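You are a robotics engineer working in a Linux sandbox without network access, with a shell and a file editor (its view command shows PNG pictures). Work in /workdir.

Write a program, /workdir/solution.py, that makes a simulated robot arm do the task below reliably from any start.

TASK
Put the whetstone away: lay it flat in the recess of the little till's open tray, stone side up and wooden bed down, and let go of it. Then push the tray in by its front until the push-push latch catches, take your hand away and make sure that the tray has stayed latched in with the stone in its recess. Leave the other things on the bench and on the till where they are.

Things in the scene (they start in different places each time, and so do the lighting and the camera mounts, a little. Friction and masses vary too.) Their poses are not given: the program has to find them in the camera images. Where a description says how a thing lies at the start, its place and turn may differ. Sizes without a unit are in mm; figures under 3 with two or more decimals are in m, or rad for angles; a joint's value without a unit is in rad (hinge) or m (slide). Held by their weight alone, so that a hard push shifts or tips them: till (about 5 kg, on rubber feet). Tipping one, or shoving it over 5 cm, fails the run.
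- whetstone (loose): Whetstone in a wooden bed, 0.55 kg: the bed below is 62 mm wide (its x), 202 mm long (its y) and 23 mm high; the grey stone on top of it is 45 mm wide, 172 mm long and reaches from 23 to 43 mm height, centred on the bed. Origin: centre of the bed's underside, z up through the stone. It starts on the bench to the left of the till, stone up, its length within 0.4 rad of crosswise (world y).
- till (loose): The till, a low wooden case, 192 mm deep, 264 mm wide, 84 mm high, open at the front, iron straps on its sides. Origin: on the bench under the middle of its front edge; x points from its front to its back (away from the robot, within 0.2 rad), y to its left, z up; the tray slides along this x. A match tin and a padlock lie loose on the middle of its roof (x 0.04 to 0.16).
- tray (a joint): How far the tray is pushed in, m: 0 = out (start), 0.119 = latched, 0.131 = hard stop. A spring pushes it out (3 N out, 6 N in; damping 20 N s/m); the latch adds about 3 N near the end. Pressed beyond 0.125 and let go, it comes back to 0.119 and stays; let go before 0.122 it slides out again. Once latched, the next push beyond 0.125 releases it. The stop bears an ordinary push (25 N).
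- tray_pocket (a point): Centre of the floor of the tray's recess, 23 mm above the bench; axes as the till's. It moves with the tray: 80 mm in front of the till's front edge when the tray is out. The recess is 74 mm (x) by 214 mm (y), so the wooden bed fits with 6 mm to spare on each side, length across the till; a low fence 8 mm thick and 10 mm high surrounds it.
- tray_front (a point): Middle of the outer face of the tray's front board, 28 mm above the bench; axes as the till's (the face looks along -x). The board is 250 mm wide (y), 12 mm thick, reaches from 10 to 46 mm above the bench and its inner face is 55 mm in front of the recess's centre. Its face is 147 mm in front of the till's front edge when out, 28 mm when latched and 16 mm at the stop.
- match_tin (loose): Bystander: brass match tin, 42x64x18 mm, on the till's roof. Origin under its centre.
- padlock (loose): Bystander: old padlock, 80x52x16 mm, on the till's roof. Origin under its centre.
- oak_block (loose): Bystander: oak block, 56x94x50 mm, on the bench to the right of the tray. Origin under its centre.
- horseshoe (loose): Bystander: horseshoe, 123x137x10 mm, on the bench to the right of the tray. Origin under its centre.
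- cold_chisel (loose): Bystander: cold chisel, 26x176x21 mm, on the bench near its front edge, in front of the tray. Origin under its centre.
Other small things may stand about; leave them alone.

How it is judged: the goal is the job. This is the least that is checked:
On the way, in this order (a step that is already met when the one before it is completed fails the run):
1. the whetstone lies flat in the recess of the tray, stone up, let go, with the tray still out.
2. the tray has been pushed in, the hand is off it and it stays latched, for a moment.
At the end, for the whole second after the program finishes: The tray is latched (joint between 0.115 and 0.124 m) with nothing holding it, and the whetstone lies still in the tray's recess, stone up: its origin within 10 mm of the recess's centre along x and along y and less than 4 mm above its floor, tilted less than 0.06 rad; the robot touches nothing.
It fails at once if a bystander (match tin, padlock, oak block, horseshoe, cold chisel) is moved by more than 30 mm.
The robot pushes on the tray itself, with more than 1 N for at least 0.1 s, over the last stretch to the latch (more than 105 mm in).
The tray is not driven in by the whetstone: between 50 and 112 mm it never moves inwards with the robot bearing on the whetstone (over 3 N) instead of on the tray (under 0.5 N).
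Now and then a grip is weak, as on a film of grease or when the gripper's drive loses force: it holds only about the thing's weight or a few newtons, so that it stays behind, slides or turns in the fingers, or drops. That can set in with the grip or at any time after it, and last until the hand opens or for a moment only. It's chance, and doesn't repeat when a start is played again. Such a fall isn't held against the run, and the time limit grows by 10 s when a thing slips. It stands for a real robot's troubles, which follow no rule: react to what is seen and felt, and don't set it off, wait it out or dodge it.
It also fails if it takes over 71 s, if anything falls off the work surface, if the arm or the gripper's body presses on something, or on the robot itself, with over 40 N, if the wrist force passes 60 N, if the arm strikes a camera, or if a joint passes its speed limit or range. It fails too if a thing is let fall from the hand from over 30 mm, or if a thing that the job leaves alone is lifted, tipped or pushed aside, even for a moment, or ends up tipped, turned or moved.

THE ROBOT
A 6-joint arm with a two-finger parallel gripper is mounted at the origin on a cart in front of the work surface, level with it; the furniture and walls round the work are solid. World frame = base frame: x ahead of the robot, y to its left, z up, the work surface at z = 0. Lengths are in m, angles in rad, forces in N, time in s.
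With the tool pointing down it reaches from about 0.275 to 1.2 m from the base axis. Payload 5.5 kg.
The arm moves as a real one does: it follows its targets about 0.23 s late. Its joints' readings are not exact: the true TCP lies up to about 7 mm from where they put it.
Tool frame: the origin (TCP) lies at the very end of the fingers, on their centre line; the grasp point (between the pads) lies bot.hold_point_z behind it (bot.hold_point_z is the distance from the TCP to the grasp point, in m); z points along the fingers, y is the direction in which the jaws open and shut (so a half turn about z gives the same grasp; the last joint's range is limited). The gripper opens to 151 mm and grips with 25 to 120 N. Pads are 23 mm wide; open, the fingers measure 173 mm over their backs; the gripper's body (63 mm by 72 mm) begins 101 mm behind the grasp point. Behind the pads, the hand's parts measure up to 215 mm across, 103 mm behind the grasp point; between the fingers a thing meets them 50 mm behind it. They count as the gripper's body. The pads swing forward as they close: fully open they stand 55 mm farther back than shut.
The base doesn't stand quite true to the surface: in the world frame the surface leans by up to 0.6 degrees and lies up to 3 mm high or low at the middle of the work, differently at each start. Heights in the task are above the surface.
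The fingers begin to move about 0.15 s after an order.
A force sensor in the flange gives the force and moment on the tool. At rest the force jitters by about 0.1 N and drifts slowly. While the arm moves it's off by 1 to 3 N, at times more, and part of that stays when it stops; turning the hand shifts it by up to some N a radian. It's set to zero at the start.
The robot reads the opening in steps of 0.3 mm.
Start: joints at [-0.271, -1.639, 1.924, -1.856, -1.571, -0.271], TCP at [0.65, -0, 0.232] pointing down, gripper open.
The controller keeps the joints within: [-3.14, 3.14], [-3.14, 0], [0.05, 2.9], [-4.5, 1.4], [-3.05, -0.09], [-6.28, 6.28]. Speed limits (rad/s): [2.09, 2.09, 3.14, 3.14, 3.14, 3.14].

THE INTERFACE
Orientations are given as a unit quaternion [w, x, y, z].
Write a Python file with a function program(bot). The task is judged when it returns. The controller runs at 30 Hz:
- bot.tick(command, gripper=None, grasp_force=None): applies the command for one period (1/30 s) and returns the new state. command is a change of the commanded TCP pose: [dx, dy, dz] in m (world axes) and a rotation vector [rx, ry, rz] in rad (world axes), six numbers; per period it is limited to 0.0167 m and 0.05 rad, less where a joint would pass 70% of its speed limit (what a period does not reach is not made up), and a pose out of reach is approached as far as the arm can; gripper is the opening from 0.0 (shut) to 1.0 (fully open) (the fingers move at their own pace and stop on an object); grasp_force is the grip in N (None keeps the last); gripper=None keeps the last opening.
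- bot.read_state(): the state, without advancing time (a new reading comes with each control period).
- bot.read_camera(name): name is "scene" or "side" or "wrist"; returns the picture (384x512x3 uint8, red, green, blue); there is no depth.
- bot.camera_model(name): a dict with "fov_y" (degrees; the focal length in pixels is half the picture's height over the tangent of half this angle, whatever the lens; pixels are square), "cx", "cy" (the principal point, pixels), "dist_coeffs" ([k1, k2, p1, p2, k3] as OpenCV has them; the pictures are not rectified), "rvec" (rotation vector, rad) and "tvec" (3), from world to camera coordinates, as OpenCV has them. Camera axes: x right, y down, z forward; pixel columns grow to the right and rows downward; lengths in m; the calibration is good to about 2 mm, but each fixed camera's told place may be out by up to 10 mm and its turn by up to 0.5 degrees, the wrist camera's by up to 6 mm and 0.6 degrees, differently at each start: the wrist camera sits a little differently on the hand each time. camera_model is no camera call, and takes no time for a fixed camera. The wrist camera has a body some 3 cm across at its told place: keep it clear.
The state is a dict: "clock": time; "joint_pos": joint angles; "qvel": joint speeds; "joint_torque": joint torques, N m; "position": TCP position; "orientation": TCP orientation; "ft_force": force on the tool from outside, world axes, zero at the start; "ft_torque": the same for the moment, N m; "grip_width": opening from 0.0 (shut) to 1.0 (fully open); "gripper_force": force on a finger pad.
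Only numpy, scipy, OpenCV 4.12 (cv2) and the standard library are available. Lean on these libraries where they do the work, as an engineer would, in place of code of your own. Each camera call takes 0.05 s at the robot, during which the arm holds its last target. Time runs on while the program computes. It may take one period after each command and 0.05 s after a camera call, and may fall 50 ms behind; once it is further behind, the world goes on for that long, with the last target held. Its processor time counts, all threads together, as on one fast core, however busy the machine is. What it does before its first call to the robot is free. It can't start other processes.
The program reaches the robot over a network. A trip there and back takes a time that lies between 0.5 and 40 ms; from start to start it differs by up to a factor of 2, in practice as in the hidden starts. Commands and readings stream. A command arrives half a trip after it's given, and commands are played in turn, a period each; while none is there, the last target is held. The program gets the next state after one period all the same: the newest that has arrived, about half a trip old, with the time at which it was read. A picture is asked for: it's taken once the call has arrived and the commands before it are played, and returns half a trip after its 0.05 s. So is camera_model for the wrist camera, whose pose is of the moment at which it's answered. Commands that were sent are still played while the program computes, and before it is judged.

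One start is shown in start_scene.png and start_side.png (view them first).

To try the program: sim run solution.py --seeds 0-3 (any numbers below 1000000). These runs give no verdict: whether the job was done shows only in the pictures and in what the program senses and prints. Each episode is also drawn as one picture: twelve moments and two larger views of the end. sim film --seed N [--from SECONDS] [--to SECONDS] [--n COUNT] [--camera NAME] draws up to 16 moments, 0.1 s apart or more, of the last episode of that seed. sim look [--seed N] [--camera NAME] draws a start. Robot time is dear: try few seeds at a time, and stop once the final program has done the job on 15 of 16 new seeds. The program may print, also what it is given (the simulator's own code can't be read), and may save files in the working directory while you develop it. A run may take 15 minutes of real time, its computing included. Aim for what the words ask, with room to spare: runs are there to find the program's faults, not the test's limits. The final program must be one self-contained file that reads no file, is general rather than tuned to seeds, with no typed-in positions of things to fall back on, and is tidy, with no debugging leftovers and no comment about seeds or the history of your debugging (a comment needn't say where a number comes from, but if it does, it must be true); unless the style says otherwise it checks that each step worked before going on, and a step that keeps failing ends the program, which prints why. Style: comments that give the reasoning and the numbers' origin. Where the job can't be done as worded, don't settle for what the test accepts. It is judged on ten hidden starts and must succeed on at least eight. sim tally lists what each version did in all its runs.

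View /workdir/start_scene.png

View /workdir/start_side.png

```bash
cd /workdir; ls -la; sim --help; sim run --help; sim look --help; sim film --help; nproc; python3 -c "import cv2,scipy,numpy;print(cv2.__version__,scipy.__version__,numpy.__version__)"; python3 -c "import matplotlib"
```

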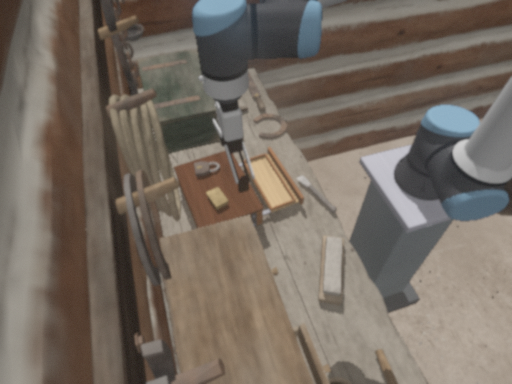

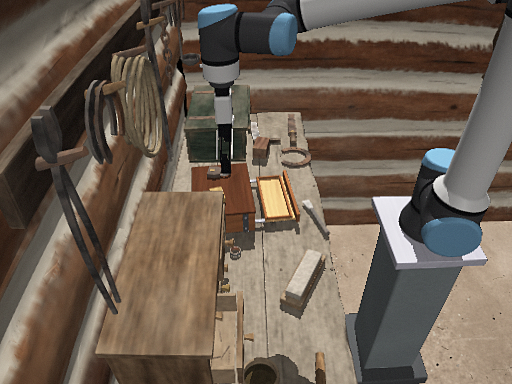

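```text
total 604
drwxr-xr-x  3 agent agent   4096 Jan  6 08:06 .
drwxr-xr-x 23 root  root    4096 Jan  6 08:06 ..
drwxr-xr-x  2 agent agent   4096 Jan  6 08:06 pics
-rw-r--r--  1 agent agent 267059 Jan  1  1970 start_scene.png
-rw-r--r--  1 agent agent 333894 Jan  1  1970 start_side.png
usage: sim [-h] {run,look,film,tally} ...

positional arguments:
  {run,look,film,tally}

options:
  -h, --help            show this help message and exit
usage: sim run [-h] [--seeds SEEDS] [--film] program

positional arguments:
  program

options:
  -h, --help     show this help message and exit
  --seeds SEEDS
  --film
usage: sim look [-h] [--seed SEED] [--camera CAMERA]

options:
  -h, --help       show this help message and exit
  --seed SEED
  --camera CAMERA
usage: sim film [-h] [--seed SEED] [--from START] [--to STOP] [--n N]
                [--camera CAMERA]

options:
  -h, --help       show this help message and exit
  --seed SEED
  --from START
  --to STOP
  --n N
  --camera CAMERA
4
4.12.0 1.16.1 2.3.5
Traceback (most recent call last):
  File "<string>", line 1, in <module>
    import matplotlib
ModuleNotFoundError: No module named 'matplotlib'
```

```bash
cd /workdir; for s in 0 1 2 3; do for c in scene side wrist; do sim look --seed $s --camera $c; done; done; ls pics
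```

```text
picture: /workdir/pics/look_1.png
picture: /workdir/pics/look_2.png
picture: /workdir/pics/look_3.png
picture: /workdir/pics/look_4.png
picture: /workdir/pics/look_5.png
picture: /workdir/pics/look_6.png
picture: /workdir/pics/look_7.png
picture: /workdir/pics/look_8.png
picture: /workdir/pics/look_9.png
picture: /workdir/pics/look_10.png
picture: /workdir/pics/look_11.png
picture: /workdir/pics/look_12.png
look_1.png
look_10.png
look_11.png
look_12.png
look_2.png
look_3.png
look_4.png
look_5.png
look_6.png
look_7.png
look_8.png
look_9.png
```

```bash
cd /workdir; python3 -c "
import cv2,numpy as np
im=[cv2.imread(f'pics/look_{i}.png') for i in range(1,13)]
print(im[0].shape)
cv2.imwrite('m.png',np.vstack([np.hstack(im[3*i:3*i+3]) for i in range(4)]))"
```

View /workdir/m.png

```text
(384, 512, 3)
```

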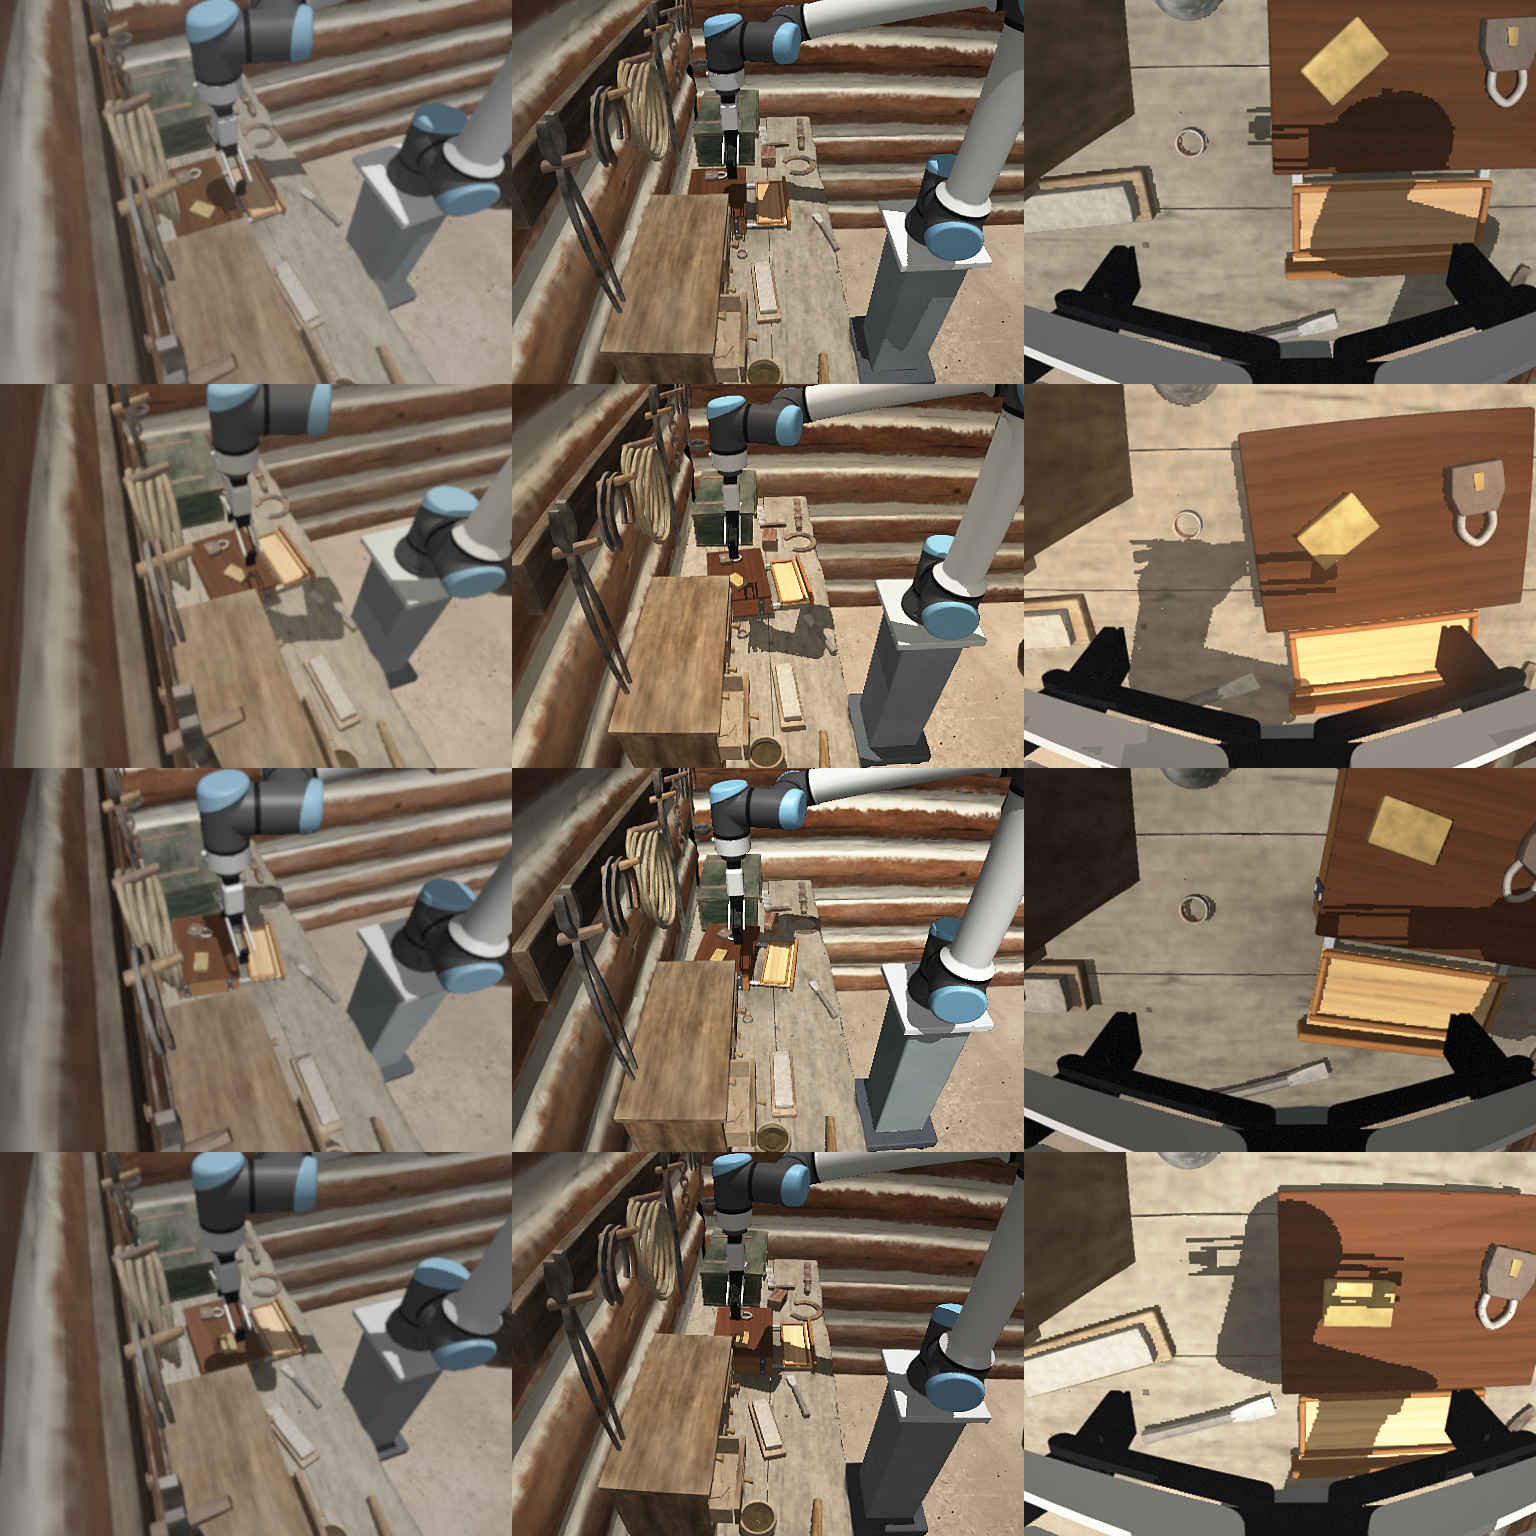

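```bash
cd /workdir; mkdir -p data; cat > probe0.py <<'E'
import numpy as np, cv2, pickle, time
from scipy.spatial.transform import Rotation as R
def program(bot):
    s=bot.read_state(); print(s, bot.hold_point_z)
    np.set_printoptions(precision=4,suppress=True)
    for c in ['scene','side','wrist']:
        m=bot.camera_model(c); print(c,m)
        Rm=R.from_rotvec(m['rvec']).as_matrix(); p=-Rm.T@np.array(m['tvec']); print(p); print(Rm.T)
    q=s['orientation']; Rt=R.from_quat(q,scalar_first=True).as_matrix(); print(Rt)
    print(Rt.T@(p-s['position']), Rt.T@Rm.T)
    print([a for a in dir(bot) if a[0]!='_'])
E
sim run probe0.py --seeds 0
```

```text
seed 0: ran (1.3 s)
  peaks (forces smoothed over 0.04 s; joint_speed as a share of its limit): {'wrist_N': 0.03, 'joint_speed': 0.0}
  printed:
    {'clock': 0.0, 'joint_pos': array([-0.27102338, -1.63871291,  1.92424474, -1.85629098, -1.57080161,
           -0.27106098]), 'qvel': array([ 6.23698551e-04, -3.58997174e-04, -1.26422219e-03, -6.30897264e-04,
           -1.08669986e-03,  1.31886070e-05]), 'joint_torque': array([-2.73807078e-01, -4.05389866e+01, -4.71206957e+01, -4.49464416e+00,
           -3.53980514e-02,  1.32635782e-03]), 'position': array([ 6.49987604e-01, -1.58148880e-05,  2.31987989e-01]), 'orientation': array([-2.43182654e-06,  1.00000000e+00,  1.87975876e-05, -1.86217423e-05]), 'ft_force': array([0., 0., 0.]), 'ft_torque': array([-7.93586916e-05, -1.11660214e-03,  6.75444249e-04]), 'gripper_force': 0.0, 'grip_width': 0.9995822281167108} 0.018
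    scene {'fov_y': 54.84448460896678, 'cx': 256.47154957967916, 'cy': 189.30233240274995, 'dist_coeffs': array([-0.0176,  0.    ,  0.    ,  0.    ,  0.    ]), 'rvec': array([ 0.5195,  2.8058, -1.0079]), 'tvec': array([ 0.5319, -0.0437,  1.2808])}
    [0.7919 0.6053 0.9652]
    [[-0.9346  0.2789 -0.2207]
     [ 0.3556  0.7202 -0.5957]
     [-0.0073 -0.6353 -0.7723]]
    side {'fov_y': 50.96399247125732, 'cx': 253.42940856710274, 'cy': 196.15355522877394, 'dist_coeffs': array([-0.1395,  0.    ,  0.    ,  0.    ,  0.    ]), 'rvec': array([-0.0193, -2.8325,  1.3551]), 'tvec': array([0.5562, 0.1027, 1.3185])}
    [0.56   0.9563 0.9111]
    [[-0.9999  0.0118 -0.0039]
     [ 0.0104  0.6274 -0.7786]
     [-0.0068 -0.7786 -0.6275]]
    wrist {'fov_y': 50.48143337311733, 'cx': 251.96563520322786, 'cy': 191.68777856015134, 'dist_coeffs': array([-0.1355,  0.    ,  0.    ,  0.    ,  0.    ]), 'rvec': array([-2.0172,  2.0168,  0.3788]), 'tvec': array([0.0063, 0.532 , 0.6971])}
    [0.7494 0.0074 0.4554]
    [[ 0.0005 -0.9313 -0.3643]
     [-1.      0.0001 -0.0017]
     [ 0.0016  0.3643 -0.9313]]
    [[ 1.  0. -0.]
     [ 0. -1.  0.]
     [-0. -0. -1.]]
    [ 0.0994 -0.0074 -0.2234] [[ 0.0005 -0.9313 -0.3643]
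     [ 1.     -0.0001  0.0017]
     [-0.0016 -0.3643  0.9313]]
    ['IKError', 'camera_model', 'hold_point_z', 'read_camera', 'read_state', 'tick']
1 run
```

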